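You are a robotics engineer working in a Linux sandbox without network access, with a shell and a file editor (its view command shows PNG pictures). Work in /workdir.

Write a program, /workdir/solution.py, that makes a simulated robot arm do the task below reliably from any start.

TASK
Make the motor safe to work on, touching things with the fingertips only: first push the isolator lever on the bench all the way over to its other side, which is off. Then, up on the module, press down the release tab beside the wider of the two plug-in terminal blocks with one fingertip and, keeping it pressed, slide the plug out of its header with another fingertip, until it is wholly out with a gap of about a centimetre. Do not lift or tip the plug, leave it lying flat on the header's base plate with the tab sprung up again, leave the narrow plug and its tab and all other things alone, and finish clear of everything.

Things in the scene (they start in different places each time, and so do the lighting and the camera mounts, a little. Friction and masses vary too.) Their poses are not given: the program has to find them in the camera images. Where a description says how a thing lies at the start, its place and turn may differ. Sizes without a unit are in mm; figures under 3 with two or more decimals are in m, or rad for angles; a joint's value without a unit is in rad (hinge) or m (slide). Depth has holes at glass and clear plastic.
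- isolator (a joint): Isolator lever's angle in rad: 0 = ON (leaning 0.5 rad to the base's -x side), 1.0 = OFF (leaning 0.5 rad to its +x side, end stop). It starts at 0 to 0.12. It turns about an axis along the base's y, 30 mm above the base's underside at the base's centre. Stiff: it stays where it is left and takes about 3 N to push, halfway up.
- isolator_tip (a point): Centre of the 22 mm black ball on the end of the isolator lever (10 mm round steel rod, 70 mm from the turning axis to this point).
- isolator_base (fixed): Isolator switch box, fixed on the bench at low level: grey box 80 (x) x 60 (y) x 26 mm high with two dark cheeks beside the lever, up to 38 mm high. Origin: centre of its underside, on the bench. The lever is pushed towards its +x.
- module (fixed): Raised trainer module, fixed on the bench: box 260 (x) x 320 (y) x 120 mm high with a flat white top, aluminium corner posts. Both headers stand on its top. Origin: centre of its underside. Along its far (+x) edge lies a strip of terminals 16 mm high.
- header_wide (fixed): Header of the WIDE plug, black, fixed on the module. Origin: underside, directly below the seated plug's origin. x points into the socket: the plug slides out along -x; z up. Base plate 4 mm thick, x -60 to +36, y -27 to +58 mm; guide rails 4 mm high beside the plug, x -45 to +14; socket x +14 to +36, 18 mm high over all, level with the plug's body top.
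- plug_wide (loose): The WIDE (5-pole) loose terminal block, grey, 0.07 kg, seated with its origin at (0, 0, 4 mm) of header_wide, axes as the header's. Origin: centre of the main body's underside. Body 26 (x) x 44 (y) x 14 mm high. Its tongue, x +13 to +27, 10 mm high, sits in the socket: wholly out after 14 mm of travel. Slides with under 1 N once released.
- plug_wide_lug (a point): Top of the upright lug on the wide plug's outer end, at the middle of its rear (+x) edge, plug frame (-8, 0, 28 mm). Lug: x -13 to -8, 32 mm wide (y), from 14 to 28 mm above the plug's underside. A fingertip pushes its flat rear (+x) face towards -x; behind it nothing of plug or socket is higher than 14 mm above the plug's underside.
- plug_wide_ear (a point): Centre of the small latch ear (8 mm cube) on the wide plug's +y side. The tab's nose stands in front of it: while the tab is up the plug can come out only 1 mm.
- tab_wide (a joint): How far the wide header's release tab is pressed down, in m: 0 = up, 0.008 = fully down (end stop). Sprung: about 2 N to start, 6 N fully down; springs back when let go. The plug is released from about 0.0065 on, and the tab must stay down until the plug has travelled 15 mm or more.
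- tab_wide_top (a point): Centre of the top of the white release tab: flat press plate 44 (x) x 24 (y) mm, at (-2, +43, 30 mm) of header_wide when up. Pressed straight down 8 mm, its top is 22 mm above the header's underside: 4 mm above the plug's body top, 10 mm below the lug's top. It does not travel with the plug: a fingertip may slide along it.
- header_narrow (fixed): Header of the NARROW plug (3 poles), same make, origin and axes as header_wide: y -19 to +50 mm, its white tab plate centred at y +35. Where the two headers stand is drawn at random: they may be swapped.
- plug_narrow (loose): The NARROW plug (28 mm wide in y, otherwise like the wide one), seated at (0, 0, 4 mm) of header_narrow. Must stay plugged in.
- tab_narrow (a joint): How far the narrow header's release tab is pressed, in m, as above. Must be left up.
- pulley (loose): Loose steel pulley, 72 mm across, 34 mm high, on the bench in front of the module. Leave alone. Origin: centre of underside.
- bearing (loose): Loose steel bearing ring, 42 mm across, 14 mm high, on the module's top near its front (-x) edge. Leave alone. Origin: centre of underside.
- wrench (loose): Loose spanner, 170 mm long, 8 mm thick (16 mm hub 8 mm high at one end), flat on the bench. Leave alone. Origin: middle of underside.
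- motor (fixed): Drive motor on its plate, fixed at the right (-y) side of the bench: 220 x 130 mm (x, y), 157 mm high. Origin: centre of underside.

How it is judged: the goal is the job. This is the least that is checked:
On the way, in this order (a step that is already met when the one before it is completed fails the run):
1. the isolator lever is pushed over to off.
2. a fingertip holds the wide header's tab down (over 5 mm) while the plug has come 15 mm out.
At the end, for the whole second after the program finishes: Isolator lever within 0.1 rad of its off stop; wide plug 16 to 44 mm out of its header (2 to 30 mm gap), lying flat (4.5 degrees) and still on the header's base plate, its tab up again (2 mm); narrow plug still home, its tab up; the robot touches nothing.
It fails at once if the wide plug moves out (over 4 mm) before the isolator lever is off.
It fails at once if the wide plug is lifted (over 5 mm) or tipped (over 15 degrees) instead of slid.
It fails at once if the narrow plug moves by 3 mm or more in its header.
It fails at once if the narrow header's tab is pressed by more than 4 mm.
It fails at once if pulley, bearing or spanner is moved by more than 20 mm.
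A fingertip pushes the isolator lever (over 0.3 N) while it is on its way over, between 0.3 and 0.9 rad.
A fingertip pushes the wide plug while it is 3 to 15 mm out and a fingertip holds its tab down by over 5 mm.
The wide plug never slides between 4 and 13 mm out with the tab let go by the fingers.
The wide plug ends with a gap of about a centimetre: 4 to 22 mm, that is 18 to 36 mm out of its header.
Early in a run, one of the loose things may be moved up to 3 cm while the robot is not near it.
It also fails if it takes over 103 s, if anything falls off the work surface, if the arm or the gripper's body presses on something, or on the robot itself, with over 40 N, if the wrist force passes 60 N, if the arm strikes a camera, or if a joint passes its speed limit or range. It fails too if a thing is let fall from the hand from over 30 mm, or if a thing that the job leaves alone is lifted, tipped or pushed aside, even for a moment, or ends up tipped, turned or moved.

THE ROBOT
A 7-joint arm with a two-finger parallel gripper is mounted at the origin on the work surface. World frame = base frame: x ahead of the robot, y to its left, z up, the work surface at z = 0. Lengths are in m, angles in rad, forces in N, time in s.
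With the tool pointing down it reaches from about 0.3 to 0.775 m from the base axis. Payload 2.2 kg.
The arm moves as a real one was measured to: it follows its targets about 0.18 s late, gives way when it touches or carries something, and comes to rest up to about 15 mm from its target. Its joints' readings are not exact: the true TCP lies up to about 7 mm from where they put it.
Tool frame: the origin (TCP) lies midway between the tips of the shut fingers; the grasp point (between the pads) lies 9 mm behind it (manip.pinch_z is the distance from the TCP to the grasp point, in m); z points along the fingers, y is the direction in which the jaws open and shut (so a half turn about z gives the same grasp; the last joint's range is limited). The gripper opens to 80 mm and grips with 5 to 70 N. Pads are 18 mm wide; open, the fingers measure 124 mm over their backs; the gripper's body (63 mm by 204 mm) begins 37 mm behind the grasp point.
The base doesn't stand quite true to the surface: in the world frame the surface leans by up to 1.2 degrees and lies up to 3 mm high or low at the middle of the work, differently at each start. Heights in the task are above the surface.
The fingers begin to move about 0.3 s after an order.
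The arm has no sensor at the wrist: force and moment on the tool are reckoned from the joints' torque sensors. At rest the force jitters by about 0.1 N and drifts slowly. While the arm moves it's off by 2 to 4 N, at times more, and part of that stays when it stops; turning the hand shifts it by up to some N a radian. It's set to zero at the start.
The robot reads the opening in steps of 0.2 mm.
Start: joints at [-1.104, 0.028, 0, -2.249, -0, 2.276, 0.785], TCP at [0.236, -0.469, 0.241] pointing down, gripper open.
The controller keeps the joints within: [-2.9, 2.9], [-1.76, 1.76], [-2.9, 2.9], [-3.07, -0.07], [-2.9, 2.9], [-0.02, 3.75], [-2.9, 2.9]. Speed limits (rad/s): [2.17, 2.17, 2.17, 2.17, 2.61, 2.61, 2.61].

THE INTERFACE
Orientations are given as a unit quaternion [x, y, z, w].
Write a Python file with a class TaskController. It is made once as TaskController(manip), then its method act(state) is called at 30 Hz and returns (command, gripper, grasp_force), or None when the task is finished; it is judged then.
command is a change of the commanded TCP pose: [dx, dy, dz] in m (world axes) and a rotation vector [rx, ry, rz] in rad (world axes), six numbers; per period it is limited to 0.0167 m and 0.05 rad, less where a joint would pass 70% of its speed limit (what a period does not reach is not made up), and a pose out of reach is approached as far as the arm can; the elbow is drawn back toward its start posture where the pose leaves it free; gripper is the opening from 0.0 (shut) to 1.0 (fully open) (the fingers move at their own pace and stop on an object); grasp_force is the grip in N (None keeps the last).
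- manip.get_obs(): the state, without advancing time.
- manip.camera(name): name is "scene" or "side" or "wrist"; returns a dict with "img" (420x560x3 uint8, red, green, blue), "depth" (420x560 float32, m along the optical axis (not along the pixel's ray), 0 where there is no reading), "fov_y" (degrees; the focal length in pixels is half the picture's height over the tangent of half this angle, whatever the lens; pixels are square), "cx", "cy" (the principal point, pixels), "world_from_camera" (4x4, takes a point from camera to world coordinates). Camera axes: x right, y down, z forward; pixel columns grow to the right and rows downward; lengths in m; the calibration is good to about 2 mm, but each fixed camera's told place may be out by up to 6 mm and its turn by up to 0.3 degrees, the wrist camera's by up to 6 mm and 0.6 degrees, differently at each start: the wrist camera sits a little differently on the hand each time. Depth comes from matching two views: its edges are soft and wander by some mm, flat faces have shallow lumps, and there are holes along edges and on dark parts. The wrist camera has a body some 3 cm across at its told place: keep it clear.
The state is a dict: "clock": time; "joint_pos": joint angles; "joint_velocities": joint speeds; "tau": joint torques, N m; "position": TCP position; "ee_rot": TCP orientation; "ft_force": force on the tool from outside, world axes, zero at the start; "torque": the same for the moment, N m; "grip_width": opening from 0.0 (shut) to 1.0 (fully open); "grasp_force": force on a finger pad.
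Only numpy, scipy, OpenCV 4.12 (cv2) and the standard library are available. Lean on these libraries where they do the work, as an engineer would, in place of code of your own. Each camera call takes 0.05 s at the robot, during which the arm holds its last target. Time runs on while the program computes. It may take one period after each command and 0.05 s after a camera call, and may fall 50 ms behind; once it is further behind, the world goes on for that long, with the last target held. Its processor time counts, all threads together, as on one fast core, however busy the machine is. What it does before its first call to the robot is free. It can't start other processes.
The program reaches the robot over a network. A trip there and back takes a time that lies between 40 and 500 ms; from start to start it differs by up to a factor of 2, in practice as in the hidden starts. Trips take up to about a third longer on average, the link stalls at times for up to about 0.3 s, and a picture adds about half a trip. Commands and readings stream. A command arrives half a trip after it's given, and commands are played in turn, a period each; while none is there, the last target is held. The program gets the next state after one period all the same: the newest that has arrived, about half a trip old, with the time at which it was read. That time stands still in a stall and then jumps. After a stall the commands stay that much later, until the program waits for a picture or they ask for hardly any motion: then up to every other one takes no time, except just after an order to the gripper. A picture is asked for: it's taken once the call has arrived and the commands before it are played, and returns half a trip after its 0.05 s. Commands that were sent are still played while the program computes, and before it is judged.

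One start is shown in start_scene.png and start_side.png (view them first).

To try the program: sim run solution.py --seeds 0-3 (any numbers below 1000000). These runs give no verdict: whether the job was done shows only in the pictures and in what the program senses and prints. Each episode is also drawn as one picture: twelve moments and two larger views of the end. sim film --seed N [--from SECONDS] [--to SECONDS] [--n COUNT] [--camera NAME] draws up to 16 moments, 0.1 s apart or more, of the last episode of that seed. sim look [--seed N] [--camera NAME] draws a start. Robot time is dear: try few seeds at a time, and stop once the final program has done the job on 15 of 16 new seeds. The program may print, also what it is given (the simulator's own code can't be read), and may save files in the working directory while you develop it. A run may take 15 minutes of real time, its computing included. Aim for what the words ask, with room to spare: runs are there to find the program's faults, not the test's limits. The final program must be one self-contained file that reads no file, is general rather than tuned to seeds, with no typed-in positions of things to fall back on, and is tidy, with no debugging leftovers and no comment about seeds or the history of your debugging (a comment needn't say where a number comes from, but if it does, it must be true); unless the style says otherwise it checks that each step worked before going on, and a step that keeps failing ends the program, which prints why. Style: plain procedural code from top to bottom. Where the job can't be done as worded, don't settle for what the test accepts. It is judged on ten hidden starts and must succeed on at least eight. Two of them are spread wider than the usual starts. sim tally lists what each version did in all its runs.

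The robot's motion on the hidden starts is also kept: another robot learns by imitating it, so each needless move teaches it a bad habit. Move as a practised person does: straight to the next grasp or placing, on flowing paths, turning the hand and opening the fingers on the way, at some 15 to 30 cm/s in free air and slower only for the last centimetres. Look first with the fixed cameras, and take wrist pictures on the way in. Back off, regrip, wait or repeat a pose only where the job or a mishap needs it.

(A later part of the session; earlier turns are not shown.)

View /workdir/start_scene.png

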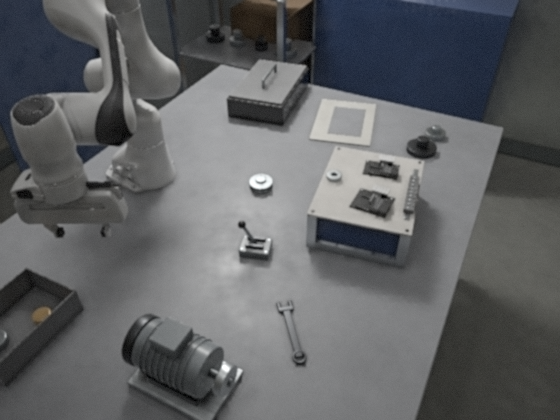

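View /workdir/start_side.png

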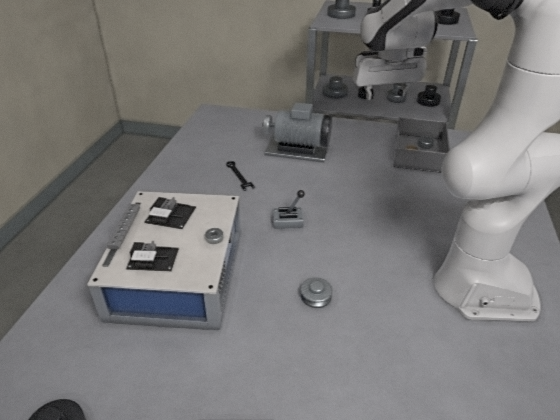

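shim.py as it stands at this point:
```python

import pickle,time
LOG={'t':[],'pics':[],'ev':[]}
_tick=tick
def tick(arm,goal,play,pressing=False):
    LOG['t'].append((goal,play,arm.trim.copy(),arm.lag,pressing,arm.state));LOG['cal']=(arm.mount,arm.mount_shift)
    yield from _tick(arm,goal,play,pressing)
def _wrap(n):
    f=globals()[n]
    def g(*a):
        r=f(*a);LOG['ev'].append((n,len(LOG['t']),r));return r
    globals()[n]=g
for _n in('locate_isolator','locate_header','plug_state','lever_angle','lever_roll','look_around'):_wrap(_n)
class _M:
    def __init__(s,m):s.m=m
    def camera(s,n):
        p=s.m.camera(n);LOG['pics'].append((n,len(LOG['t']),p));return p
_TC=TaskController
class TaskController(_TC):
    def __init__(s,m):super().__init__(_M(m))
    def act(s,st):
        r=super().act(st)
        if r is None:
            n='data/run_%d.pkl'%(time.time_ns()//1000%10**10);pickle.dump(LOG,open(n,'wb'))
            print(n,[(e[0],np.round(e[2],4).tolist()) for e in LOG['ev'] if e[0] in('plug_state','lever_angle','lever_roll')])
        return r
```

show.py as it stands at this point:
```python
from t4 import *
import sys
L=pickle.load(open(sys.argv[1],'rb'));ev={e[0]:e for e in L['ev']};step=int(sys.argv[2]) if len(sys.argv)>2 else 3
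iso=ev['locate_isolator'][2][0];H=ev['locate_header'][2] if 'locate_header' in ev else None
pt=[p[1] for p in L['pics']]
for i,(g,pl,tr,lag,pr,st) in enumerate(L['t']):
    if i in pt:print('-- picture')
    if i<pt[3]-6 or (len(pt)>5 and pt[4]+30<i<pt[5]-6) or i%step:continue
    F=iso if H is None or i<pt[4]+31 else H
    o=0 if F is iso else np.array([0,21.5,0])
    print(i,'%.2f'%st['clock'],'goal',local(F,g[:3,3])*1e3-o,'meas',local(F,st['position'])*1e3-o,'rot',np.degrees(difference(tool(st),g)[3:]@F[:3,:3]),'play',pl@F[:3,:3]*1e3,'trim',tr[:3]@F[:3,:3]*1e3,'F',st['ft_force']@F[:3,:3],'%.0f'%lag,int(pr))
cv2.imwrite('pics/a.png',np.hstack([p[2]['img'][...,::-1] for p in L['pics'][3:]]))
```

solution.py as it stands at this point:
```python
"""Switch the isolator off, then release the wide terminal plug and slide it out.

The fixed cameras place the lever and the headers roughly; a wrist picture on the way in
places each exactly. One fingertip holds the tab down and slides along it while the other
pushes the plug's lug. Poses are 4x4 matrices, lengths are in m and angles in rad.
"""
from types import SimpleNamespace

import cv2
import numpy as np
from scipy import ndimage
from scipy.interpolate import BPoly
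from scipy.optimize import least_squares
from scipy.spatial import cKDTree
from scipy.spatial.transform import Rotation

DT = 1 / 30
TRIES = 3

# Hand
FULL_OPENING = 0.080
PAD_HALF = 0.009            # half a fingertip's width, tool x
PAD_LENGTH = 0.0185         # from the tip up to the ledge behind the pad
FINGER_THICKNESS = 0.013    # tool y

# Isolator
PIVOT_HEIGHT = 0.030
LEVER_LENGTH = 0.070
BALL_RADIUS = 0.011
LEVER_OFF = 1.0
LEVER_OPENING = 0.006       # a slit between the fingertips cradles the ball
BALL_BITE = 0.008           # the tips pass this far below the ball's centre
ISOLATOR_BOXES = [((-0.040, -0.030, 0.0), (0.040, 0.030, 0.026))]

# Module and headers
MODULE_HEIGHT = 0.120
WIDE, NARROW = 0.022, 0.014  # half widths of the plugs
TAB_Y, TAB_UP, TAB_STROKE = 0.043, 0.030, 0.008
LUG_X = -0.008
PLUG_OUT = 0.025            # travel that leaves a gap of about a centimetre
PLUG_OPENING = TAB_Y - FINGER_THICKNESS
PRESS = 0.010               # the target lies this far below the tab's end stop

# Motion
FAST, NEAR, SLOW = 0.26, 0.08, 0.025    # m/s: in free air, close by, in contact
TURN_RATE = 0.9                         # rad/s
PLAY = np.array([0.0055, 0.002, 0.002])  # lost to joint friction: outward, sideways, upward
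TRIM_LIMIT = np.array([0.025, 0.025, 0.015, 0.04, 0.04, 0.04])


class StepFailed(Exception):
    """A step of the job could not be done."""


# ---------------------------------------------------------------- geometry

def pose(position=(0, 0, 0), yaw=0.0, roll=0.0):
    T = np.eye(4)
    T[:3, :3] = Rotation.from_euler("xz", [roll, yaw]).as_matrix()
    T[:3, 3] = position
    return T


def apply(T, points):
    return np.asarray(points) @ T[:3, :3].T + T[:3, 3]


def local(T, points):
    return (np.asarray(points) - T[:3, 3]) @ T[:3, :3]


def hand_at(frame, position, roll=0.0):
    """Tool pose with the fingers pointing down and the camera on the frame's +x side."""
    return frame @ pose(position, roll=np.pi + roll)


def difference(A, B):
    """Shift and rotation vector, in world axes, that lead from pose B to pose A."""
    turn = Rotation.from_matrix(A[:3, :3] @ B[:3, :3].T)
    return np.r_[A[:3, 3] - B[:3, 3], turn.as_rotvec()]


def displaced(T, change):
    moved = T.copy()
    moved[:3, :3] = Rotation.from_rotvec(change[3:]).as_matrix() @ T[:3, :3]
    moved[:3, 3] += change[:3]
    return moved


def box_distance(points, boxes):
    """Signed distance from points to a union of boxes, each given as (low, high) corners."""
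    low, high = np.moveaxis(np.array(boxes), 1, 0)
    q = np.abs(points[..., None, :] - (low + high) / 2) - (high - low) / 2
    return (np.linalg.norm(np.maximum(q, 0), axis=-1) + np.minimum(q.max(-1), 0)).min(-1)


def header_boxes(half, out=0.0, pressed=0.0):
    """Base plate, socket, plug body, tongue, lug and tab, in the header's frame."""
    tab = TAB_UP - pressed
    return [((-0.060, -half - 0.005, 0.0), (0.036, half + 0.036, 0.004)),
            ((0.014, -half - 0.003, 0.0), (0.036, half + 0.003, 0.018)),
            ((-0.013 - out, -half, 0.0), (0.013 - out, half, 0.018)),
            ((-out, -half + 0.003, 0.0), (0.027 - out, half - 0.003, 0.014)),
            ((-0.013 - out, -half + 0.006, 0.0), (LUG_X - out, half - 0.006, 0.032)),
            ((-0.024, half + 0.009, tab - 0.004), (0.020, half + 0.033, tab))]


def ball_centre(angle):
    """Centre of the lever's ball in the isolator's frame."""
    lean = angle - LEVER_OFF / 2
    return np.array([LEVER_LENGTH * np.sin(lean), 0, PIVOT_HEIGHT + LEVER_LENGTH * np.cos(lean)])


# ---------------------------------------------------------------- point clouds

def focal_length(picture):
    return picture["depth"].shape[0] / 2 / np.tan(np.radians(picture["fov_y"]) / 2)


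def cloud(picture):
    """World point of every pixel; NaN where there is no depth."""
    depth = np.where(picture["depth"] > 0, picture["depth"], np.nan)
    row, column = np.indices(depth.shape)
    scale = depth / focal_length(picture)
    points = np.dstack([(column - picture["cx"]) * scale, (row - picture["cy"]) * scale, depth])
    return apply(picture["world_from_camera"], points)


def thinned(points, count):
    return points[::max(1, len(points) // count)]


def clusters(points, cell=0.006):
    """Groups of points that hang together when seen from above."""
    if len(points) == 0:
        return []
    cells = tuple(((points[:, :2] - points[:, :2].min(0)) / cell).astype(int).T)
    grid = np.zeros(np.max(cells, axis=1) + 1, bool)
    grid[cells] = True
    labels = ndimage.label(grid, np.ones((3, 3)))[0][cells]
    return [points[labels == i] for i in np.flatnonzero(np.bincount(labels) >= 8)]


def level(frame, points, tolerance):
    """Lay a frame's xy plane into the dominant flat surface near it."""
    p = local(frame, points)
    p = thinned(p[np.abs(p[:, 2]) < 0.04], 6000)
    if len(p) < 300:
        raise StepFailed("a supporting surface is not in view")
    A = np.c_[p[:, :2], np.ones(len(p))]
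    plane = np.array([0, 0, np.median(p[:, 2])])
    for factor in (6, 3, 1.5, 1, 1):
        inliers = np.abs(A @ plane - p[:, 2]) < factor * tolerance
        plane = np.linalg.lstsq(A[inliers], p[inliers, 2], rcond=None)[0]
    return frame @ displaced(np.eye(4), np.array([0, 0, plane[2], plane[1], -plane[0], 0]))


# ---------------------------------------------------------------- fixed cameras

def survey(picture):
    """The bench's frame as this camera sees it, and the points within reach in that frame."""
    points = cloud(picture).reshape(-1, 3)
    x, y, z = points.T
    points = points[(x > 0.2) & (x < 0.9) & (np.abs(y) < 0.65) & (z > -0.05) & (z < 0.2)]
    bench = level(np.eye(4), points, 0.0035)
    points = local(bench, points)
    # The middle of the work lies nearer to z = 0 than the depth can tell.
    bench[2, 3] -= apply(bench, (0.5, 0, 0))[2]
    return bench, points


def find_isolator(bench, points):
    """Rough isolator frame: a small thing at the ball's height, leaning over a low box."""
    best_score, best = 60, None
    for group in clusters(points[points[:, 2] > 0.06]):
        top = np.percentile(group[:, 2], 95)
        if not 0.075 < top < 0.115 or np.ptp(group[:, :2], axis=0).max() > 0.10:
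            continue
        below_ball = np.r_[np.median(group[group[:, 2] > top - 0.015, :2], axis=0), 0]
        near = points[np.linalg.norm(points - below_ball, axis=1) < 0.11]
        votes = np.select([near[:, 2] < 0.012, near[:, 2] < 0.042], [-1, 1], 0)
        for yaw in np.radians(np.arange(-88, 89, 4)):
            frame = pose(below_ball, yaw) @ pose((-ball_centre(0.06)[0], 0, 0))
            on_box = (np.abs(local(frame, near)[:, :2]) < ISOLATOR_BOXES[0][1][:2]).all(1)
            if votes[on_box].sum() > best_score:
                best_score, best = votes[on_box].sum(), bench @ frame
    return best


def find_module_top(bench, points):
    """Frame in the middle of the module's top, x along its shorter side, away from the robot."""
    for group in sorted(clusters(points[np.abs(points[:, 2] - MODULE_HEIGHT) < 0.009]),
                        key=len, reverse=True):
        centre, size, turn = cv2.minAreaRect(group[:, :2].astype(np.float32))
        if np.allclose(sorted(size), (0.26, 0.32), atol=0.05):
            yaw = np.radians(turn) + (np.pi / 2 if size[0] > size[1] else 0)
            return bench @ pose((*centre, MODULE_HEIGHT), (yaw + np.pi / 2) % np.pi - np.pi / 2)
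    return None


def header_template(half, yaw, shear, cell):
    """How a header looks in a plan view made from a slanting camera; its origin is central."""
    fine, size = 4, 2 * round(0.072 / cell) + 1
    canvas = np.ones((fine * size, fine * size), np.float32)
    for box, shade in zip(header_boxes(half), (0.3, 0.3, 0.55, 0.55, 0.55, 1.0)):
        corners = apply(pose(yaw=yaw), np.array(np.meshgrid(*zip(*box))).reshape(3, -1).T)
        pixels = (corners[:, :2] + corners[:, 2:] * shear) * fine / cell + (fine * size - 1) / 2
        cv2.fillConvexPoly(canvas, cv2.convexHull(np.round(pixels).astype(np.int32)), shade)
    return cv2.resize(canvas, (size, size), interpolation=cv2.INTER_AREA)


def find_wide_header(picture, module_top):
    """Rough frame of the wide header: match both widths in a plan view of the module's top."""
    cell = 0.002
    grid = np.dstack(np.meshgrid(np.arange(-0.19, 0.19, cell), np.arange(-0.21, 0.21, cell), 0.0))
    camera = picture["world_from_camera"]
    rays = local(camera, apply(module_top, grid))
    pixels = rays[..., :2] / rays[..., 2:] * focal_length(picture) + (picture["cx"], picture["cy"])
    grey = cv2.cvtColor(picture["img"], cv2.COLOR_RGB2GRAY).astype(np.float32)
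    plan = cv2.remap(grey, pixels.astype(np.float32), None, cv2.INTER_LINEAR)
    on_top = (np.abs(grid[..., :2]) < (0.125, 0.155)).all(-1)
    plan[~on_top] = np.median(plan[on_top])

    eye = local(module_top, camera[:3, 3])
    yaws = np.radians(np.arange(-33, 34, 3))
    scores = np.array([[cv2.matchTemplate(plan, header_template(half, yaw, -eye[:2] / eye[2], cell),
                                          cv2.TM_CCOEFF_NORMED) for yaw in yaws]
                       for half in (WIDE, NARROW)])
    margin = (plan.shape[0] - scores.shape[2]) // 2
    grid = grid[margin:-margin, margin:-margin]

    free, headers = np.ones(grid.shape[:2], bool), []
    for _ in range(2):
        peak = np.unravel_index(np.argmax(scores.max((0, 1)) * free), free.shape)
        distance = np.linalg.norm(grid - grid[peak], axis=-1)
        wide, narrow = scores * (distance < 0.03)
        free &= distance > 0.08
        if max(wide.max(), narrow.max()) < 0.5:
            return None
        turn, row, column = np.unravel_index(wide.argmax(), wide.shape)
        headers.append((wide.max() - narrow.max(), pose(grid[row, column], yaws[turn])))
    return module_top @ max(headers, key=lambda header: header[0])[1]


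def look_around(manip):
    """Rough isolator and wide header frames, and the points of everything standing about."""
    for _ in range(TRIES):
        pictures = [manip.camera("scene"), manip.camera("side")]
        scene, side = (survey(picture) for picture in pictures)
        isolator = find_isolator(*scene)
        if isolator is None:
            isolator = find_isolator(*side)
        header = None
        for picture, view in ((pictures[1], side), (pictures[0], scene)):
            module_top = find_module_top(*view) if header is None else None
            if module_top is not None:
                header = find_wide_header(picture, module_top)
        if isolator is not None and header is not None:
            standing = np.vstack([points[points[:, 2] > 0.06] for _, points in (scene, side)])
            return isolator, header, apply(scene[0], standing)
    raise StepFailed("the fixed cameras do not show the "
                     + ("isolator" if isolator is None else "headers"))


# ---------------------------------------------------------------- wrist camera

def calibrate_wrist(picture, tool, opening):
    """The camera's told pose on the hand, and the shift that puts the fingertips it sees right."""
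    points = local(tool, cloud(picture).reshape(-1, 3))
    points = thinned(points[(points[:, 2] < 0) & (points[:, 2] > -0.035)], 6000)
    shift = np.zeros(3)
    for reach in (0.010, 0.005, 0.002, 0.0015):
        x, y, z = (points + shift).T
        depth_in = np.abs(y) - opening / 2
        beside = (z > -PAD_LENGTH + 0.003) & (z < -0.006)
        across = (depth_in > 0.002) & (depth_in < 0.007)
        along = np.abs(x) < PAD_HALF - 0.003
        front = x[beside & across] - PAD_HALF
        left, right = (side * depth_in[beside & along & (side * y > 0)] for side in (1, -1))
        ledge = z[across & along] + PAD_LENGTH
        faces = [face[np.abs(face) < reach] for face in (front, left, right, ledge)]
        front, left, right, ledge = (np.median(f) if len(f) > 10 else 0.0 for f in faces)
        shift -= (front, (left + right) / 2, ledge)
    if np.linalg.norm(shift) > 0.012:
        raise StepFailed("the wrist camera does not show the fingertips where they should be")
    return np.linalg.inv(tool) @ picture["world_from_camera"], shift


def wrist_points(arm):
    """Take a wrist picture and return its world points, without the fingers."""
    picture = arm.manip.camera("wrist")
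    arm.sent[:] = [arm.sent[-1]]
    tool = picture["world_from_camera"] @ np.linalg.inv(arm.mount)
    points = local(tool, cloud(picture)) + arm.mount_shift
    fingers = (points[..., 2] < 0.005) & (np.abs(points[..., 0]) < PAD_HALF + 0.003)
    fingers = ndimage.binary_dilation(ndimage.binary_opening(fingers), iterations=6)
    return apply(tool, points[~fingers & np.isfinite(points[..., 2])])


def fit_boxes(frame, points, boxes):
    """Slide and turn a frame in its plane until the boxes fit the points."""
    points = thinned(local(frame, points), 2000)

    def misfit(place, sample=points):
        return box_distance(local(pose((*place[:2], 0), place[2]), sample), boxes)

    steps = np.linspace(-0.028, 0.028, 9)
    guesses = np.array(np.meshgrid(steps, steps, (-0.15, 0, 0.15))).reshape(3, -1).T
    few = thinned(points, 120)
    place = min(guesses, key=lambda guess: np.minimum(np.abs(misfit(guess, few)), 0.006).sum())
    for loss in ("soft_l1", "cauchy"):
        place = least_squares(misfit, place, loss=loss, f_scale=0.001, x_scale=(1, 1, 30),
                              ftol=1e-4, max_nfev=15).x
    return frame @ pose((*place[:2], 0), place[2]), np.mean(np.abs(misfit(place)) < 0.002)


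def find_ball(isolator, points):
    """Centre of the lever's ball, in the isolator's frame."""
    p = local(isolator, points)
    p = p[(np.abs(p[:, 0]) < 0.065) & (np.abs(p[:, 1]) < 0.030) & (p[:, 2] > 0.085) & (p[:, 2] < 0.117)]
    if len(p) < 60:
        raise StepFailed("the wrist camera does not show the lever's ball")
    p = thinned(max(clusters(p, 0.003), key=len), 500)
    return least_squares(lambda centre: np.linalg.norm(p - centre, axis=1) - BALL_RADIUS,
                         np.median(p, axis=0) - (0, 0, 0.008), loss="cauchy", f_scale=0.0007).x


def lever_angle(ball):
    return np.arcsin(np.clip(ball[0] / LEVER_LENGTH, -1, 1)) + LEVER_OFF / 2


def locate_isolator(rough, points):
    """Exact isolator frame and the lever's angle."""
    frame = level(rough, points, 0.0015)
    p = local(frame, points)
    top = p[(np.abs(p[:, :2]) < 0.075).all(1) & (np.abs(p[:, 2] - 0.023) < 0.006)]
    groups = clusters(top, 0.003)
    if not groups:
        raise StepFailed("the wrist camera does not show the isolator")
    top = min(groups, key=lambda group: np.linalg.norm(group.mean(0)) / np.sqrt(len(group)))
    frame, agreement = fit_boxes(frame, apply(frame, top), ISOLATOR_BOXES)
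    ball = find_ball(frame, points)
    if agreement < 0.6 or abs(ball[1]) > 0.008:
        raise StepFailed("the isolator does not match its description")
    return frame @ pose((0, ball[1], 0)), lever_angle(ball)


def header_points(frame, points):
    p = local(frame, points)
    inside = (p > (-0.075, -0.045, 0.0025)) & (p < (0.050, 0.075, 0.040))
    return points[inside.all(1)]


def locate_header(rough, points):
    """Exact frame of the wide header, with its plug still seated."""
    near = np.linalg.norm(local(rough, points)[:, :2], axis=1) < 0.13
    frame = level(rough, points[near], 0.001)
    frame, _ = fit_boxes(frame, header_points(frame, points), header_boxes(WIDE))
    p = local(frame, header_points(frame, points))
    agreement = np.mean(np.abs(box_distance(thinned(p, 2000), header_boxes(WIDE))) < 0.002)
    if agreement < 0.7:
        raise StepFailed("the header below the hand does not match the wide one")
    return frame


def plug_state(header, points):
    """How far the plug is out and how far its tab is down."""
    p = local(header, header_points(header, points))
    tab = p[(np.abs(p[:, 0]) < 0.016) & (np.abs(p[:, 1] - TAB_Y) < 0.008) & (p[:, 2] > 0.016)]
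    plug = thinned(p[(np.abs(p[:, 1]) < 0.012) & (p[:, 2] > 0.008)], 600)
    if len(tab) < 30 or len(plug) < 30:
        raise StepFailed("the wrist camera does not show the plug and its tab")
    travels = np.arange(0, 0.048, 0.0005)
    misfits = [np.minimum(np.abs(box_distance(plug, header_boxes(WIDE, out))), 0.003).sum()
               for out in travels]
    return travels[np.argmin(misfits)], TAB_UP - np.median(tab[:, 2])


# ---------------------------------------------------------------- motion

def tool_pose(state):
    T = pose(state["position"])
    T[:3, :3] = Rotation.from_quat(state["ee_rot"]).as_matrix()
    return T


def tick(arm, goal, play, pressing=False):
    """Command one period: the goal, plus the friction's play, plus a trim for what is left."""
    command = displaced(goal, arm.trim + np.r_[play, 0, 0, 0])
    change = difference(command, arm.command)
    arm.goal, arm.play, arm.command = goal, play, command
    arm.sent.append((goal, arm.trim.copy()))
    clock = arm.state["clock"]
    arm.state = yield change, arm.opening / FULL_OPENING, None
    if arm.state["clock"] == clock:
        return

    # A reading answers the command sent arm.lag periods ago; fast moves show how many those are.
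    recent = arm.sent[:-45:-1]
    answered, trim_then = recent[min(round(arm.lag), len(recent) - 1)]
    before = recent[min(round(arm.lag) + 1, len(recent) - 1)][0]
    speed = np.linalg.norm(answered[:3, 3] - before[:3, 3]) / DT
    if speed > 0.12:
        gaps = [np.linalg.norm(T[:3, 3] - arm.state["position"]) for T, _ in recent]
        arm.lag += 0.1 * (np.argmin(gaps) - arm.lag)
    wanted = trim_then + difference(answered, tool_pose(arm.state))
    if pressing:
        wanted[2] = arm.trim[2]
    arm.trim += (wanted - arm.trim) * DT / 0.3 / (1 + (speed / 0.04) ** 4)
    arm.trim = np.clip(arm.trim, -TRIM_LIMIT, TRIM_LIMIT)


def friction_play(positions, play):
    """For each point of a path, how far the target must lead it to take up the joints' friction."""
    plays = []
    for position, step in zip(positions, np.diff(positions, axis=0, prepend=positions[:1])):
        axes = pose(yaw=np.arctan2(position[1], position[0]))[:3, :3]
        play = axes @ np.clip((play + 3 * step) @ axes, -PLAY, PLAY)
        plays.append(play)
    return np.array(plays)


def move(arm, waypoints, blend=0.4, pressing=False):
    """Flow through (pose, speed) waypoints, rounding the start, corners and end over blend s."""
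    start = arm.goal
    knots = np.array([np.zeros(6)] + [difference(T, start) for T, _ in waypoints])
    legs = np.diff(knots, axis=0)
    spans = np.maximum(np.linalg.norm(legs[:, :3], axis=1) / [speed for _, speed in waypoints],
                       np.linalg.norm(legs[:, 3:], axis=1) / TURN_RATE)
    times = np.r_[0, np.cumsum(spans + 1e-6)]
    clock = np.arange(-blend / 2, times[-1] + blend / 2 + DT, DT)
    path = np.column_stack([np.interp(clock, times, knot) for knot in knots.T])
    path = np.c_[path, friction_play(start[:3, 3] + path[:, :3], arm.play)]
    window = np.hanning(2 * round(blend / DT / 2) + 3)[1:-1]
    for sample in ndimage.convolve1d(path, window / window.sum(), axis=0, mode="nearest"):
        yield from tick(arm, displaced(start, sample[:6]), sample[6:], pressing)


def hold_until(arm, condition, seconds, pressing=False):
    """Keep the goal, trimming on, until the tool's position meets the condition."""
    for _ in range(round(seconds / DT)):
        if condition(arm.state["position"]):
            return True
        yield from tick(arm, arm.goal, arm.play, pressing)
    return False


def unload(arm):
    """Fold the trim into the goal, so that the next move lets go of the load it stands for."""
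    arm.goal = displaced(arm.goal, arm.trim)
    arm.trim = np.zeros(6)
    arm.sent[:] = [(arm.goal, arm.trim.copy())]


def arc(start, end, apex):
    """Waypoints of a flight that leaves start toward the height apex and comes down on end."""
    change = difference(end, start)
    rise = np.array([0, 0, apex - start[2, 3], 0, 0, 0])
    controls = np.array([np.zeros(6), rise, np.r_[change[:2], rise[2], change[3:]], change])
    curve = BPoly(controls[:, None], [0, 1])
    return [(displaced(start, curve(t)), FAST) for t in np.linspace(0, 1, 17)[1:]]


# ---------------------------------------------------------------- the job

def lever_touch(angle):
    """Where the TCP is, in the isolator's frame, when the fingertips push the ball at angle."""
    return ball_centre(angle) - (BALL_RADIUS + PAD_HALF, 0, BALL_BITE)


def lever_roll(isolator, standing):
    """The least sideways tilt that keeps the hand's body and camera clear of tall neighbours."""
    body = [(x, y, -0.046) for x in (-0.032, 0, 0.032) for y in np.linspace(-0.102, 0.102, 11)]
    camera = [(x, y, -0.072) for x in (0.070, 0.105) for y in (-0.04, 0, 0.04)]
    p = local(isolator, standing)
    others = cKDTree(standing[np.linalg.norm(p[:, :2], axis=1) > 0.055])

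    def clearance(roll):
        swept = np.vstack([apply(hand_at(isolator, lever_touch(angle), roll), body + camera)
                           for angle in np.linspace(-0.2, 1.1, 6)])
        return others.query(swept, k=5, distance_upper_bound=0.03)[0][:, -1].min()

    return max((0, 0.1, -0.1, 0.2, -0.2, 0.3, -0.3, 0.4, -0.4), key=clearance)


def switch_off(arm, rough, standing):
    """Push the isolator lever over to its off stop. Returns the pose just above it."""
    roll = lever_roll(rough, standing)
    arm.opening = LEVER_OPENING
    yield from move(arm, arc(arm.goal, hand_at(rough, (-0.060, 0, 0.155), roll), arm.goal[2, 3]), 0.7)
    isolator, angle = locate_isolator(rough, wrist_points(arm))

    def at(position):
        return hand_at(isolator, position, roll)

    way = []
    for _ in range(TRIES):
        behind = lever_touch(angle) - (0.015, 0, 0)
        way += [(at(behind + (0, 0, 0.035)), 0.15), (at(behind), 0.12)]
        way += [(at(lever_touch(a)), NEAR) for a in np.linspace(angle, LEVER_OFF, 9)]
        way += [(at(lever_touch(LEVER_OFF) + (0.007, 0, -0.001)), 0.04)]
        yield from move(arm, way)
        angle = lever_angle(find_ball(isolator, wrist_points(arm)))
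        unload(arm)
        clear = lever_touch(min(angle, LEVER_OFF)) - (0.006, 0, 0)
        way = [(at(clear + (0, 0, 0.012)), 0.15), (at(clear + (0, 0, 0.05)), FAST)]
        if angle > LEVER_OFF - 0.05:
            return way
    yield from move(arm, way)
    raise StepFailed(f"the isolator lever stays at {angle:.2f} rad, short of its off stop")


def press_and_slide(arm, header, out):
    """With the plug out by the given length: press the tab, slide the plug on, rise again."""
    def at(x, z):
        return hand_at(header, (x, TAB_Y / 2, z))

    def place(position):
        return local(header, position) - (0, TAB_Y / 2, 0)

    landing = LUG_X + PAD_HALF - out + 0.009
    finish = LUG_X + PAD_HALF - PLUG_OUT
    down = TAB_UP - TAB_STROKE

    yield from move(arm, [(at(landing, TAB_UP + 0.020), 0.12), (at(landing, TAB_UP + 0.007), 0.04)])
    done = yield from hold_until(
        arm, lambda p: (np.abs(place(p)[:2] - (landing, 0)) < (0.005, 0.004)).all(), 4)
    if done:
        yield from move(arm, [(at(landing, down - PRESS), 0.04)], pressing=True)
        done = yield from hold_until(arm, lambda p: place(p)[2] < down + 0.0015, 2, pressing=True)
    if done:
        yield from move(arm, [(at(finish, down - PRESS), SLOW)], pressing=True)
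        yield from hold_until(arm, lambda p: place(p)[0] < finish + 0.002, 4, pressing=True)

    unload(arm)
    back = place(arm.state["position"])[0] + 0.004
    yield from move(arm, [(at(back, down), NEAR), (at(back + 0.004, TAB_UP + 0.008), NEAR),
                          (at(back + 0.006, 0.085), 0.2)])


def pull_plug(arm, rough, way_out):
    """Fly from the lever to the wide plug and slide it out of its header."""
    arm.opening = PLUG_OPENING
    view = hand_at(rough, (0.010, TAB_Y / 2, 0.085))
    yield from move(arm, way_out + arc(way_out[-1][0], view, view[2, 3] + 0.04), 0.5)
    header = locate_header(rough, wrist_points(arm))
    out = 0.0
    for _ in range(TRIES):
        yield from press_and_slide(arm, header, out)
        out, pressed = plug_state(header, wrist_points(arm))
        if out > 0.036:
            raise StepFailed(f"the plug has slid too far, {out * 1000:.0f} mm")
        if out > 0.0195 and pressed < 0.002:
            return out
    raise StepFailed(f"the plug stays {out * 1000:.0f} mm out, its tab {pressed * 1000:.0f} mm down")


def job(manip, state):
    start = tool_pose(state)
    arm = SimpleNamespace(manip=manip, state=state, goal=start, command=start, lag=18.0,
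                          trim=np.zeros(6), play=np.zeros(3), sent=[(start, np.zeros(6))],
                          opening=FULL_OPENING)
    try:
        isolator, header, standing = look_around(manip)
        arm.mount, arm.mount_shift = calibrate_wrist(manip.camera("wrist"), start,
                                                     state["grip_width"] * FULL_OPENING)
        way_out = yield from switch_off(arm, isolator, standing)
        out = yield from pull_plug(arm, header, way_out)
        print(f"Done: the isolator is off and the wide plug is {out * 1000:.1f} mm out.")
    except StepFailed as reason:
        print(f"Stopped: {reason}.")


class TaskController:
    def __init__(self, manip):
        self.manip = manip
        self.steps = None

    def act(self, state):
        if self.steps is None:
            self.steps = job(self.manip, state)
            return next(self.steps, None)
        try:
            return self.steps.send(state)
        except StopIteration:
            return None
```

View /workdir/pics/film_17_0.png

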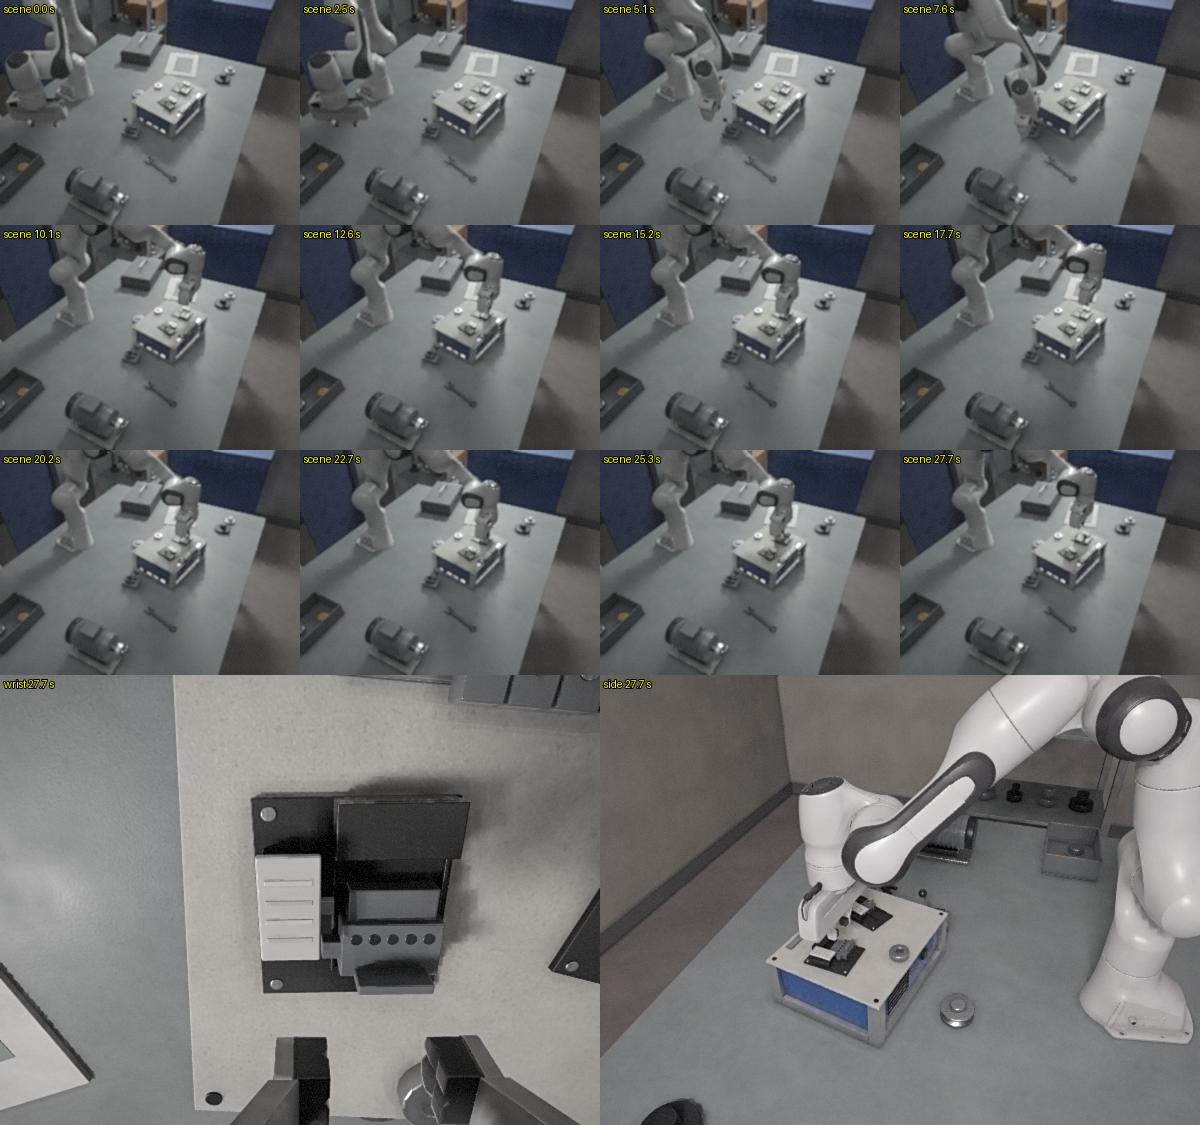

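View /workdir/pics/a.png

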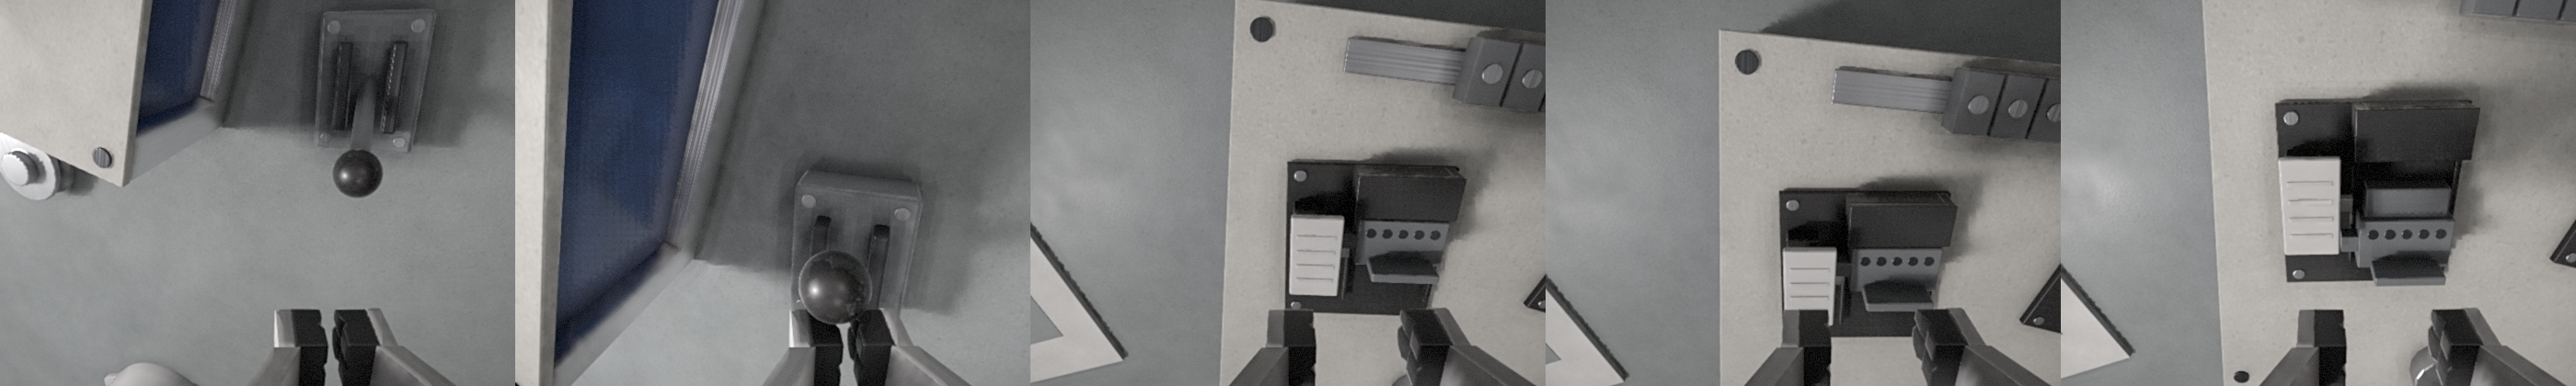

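```bash
cd /workdir; python3 - <<'E'
s=open('solution.py').read()
def rep(a,b):
    global s
    assert s.count(a)==1,a
    s=s.replace(a,b)
s=s[:s.index("# ---------------------------------------------------------------- motion")]
a=s.index("PRESS = 0.010");b=s.index("class StepFailed")
s=s[:a]+'''
# Motion. The arm gives way, so it pushes by aiming beyond the thing it touches.
FAST, NEAR, SLOW = 0.26, 0.15, 0.035    # m/s: in free air, close by, sliding the plug
TURN_RATE = 0.9                         # rad/s
LEVER_OVERRUN = 0.016                   # aim beyond the lever's off stop
PRESS, MAX_PRESS = 0.014, 0.022         # aim below the tab's end stop
MAX_LEAD = 0.050                        # aim ahead of the sliding fingers


'''+s[b:]
rep("PLUG_OUT = 0.025 ","PLUG_OUT = 0.0245")
rep("BALL_BITE = 0.008           # the tips pass this far below the ball's centre","PUSH_HEIGHT = 0.083         # of the tips above the bench, a little below the ball's centre")
rep("    arm.sent[:] = [arm.sent[-1]]\n","    arm.sent.clear()\n")
s+='''# ---------------------------------------------------------------- motion

def tool_pose(state):
    T = pose(state["position"])
    T[:3, :3] = Rotation.from_quat(state["ee_rot"]).as_matrix()
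    return T


def tick(arm, target):
    """Command one period. Fast moves show how many periods a reading trails its command."""
    change = difference(target, arm.target)
    arm.target = target
    arm.sent.append(target[:3, 3])
    clock = arm.state["clock"]
    arm.state = yield change, arm.opening / FULL_OPENING, None
    recent = np.array(arm.sent[:-45:-1])
    age = np.linalg.norm(recent - arm.state["position"], axis=1).argmin()
    if arm.state["clock"] > clock and age + 1 < len(recent):
        if np.linalg.norm(recent[age] - recent[age + 1]) > NEAR * DT:
            arm.lag += 0.1 * (age - arm.lag)


def move(arm, waypoints, blend=0.4):
    """Flow through (pose, speed) waypoints, rounding the start, corners and end over blend s."""
    start = arm.target
    knots = np.array([np.zeros(6)] + [difference(T, start) for T, _ in waypoints])
    legs = np.diff(knots, axis=0)
    spans = np.maximum(np.linalg.norm(legs[:, :3], axis=1) / [speed for _, speed in waypoints],
                       np.linalg.norm(legs[:, 3:], axis=1) / TURN_RATE)
    times = np.r_[0, np.cumsum(spans + 1e-6)]
    clock = np.arange(-blend / 2, times[-1] + blend / 2 + DT, DT)
    path = np.column_stack([np.interp(clock, times, knot) for knot in knots.T])
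    window = np.hanning(2 * round(blend / DT / 2) + 3)[1:-1]
    for change in ndimage.convolve1d(path, window / window.sum(), axis=0, mode="nearest"):
        yield from tick(arm, displaced(start, change))


def arc(start, end, apex):
    """Waypoints of a flight that leaves start toward the height apex and comes down on end."""
    change = difference(end, start)
    rise = np.array([0, 0, apex - start[2, 3], 0, 0, 0])
    controls = np.array([np.zeros(6), rise, np.r_[change[:2], rise[2], change[3:]], change])
    curve = BPoly(controls[:, None], [0, 1])
    return [(displaced(start, curve(t)), FAST) for t in np.linspace(0, 1, 17)[1:]]


# ---------------------------------------------------------------- the isolator

def lever_touch(angle):
    """The TCP's x, in the isolator's frame, when the fingertips meet the ball at this angle."""
    return LEVER_LENGTH * np.sin(angle - LEVER_OFF / 2) - BALL_RADIUS - PAD_HALF


def lever_roll(isolator, standing):
    """The least sideways tilt that keeps the hand's body and camera clear of tall neighbours."""
    body = [(x, y, -0.046) for x in (-0.032, 0, 0.032) for y in np.linspace(-0.102, 0.102, 11)]
    camera = [(x, y, -0.072) for x in (0.070, 0.105) for y in (-0.04, 0, 0.04)]
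    neighbours = cKDTree(standing[np.linalg.norm(local(isolator, standing)[:, :2], axis=1) > 0.055])
    stroke = np.linspace(lever_touch(0) - 0.015, lever_touch(LEVER_OFF), 6)

    def clearance(roll):
        swept = np.vstack([apply(hand_at(isolator, (x, 0, PUSH_HEIGHT), roll), body + camera)
                           for x in stroke])
        return neighbours.query(swept, k=[5], distance_upper_bound=0.025)[0].min()

    return max((0, 0.1, -0.1, 0.2, -0.2, 0.3, -0.3, 0.4, -0.4), key=clearance)


def switch_off(arm, rough, standing):
    """Push the isolator lever over to its off stop. Returns the waypoints that lead off it."""
    roll = lever_roll(rough, standing)
    arm.opening = LEVER_OPENING
    view = hand_at(rough, (-0.062, 0, 0.155), roll)
    yield from move(arm, arc(arm.target, view, arm.target[2, 3]), blend=0.7)
    isolator, angle = locate_isolator(rough, wrist_points(arm))

    def at(x, height=0.0):
        return hand_at(isolator, (x, 0, PUSH_HEIGHT + height), roll)

    way_out, stop = [], lever_touch(LEVER_OFF)
    for attempt in range(TRIES):
        behind = lever_touch(angle) - 0.014
        overrun = LEVER_OVERRUN + 0.005 * attempt
        yield from move(arm, way_out + [(at(behind, 0.040), NEAR), (at(behind), NEAR),
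                                        (at(stop), 0.09), (at(stop + overrun), 0.06)])
        angle = lever_angle(find_ball(isolator, wrist_points(arm)))
        way_out = [(at(stop - 0.002, 0.006), NEAR), (at(stop - 0.006, 0.050), FAST)]
        if angle > LEVER_OFF - 0.05:
            return way_out
    yield from move(arm, way_out)
    raise StepFailed(f"the isolator lever stays at {angle:.2f} rad, short of its off stop")


# ---------------------------------------------------------------- the plug

def slide(arm, header):
    """Keep the tab down and draw the fingers along it until the plug is out or will not come."""
    finish = LUG_X + PAD_HALF - PLUG_OUT
    aim = local(header, arm.target[:3, 3])
    steps = []
    for period in range(round(6 / DT)):
        x, _, z = local(header, arm.state["position"])
        lag = round(arm.lag)
        remaining = x - finish - sum(steps[-lag:])  # once the commands under way have acted
        if x < finish + 0.004 and remaining < 0.001 or x - aim[0] > MAX_LEAD + sum(steps[-lag:]):
            return
        speed = np.clip(remaining / 0.25, 0, SLOW)
        if period > lag and z > TAB_DOWN + 0.0012:
            if z > TAB_UP - 0.002:
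                return
            if aim[2] > TAB_DOWN - MAX_PRESS:
                aim[2] -= 0.010 * DT
                speed = 0.0
        steps.append(speed * DT)
        aim[0] -= steps[-1]
        yield from tick(arm, hand_at(header, aim))


def pull_plug(arm, rough, way_out):
    """Fly from the lever to the wide plug and slide it out. Returns how far it is out."""
    arm.opening = PLUG_OPENING
    view = hand_at(rough, (0.008, TAB_Y / 2, 0.085))
    yield from move(arm, way_out + arc(way_out[-1][0], view, view[2, 3] + 0.04), blend=0.5)
    header = locate_header(rough, wrist_points(arm))

    out, x, y = 0.0, LUG_X + PAD_HALF + 0.010, TAB_Y / 2
    for _ in range(TRIES):
        # One fingertip comes down on the tab, the other behind the lug.
        yield from move(arm, [(hand_at(header, (x - out, y, TAB_UP + 0.012)), NEAR),
                              (hand_at(header, (x - out, y, TAB_DOWN - PRESS)), 0.06)], blend=0.3)
        yield from slide(arm, header)

        # Ease off backward first, so that the fingers leave the lug before they rise.
        x_now, y_now, z_now = local(header, arm.state["position"])
        yield from move(arm, [(hand_at(header, (x_now + 0.005, y, TAB_DOWN - 0.005)), NEAR),
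                              (hand_at(header, (x_now + 0.010, y, TAB_UP + 0.005)), NEAR),
                              (hand_at(header, (x_now + 0.012, y, 0.090)), 0.2)], blend=0.3)
        out, pressed = plug_state(header, wrist_points(arm))
        if out > 0.036:
            raise StepFailed(f"the plug has slid too far, {out * 1000:.0f} mm")
        if out > 0.0195 and pressed < 0.002:
            return out
        if z_now > TAB_UP - 0.002:  # a fingertip stood on the lug
            x += 0.005
        y -= (y_now - TAB_Y / 2) / 2
    raise StepFailed(f"the plug stays {out * 1000:.0f} mm out, its tab {pressed * 1000:.0f} mm down")


# ---------------------------------------------------------------- the job

def job(manip, state):
    arm = SimpleNamespace(manip=manip, state=state, target=tool_pose(state), opening=FULL_OPENING,
                          sent=[], lag=18.0)
    try:
        isolator, header, standing = look_around(manip)
        arm.mount, arm.mount_shift = calibrate_wrist(manip.camera("wrist"), arm.target,
                                                     state["grip_width"] * FULL_OPENING)
        way_out = yield from switch_off(arm, isolator, standing)
        out = yield from pull_plug(arm, header, way_out)
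        print(f"Done: the isolator is off and the wide plug is {out * 1000:.1f} mm out.")
    except StepFailed as reason:
        print(f"Stopped: {reason}.")


class TaskController:
    def __init__(self, manip):
        self.manip = manip
        self.steps = None

    def act(self, state):
        if self.steps is None:
            self.steps = job(self.manip, state)
            return next(self.steps, None)
        try:
            return self.steps.send(state)
        except StopIteration:
            return None
'''
rep("TAB_Y, TAB_UP, TAB_STROKE = 0.043, 0.030, 0.008","TAB_Y, TAB_UP, TAB_DOWN = 0.043, 0.030, 0.022")
open('solution.py','w').write(s)
s=open('shim.py').read()
rep("def tick(arm,goal,play,pressing=False):","def tick(arm,goal):")
rep("(goal,play,arm.trim.copy(),arm.lag,pressing,arm.state)","(goal,arm.lag,arm.state)")
rep("_tick(arm,goal,play,pressing)","_tick(arm,goal)")
open('shim.py','w').write(s)
s=open('show.py').read()
rep("(g,pl,tr,lag,pr,st)","(g,lag,st)")
rep("'play',pl@F[:3,:3]*1e3,'trim',tr[:3]@F[:3,:3]*1e3,","")
rep(",int(pr))",")")
open('show.py','w').write(s)
E
mkdir -p old; mv data/run_* old; cat solution.py shim.py > dev.py; sim run dev.py --seeds 2-5
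```

```text
seed 2: ran (18.72 s, 0.17 s of it while the program computed)
  peaks (forces smoothed over 0.04 s; joint_speed as a share of its limit): {'wrist_N': 9.74, 'joint_speed': 0.22}
  printed:
    Done: the isolator is off and the wide plug is 24.0 mm out.
    data/run_4004571144.pkl [('lever_roll', 0), ('lever_angle', 0.0088), ('lever_angle', 0.9863), ('plug_state', [0.024, -0.0002])]
seed 3: ran (18.82 s, 0.24 s of it while the program computed)
  peaks (forces smoothed over 0.04 s; joint_speed as a share of its limit): {'wrist_N': 11.45, 'joint_speed': 0.25}
  printed:
    Done: the isolator is off and the wide plug is 26.0 mm out.
    data/run_4003337459.pkl [('lever_roll', 0), ('lever_angle', 0.0953), ('lever_angle', 1.0162), ('plug_state', [0.026, -0.0002])]
seed 4: ran (18.44 s, 0.18 s of it while the program computed)
  peaks (forces smoothed over 0.04 s; joint_speed as a share of its limit): {'wrist_N': 11.33, 'joint_speed': 0.3}
  printed:
    Done: the isolator is off and the wide plug is 25.5 mm out.
    data/run_4003081814.pkl [('lever_roll', 0.3), ('lever_angle', 0.0218), ('lever_angle', 0.9971), ('plug_state', [0.0255, -0.0001])]
seed 5: ran (16.5 s, 0.22 s of it while the program computed)
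  peaks (forces smoothed over 0.04 s; joint_speed as a share of its limit): {'wrist_N': 9.8, 'joint_speed': 0.38}
  printed:
    Done: the isolator is off and the wide plug is 26.0 mm out.
    data/run_4001974084.pkl [('lever_roll', 0), ('lever_angle', 0.0164), ('lever_angle', 1.0346), ('plug_state', [0.026, 0.0001])]
seed 2 drawn, picture: /workdir/pics/film_21_2.png
seed 3 drawn, picture: /workdir/pics/film_21_3.png
seed 4 drawn, picture: /workdir/pics/film_21_4.png
seed 5 drawn, picture: /workdir/pics/film_21_5.png
4 run
```

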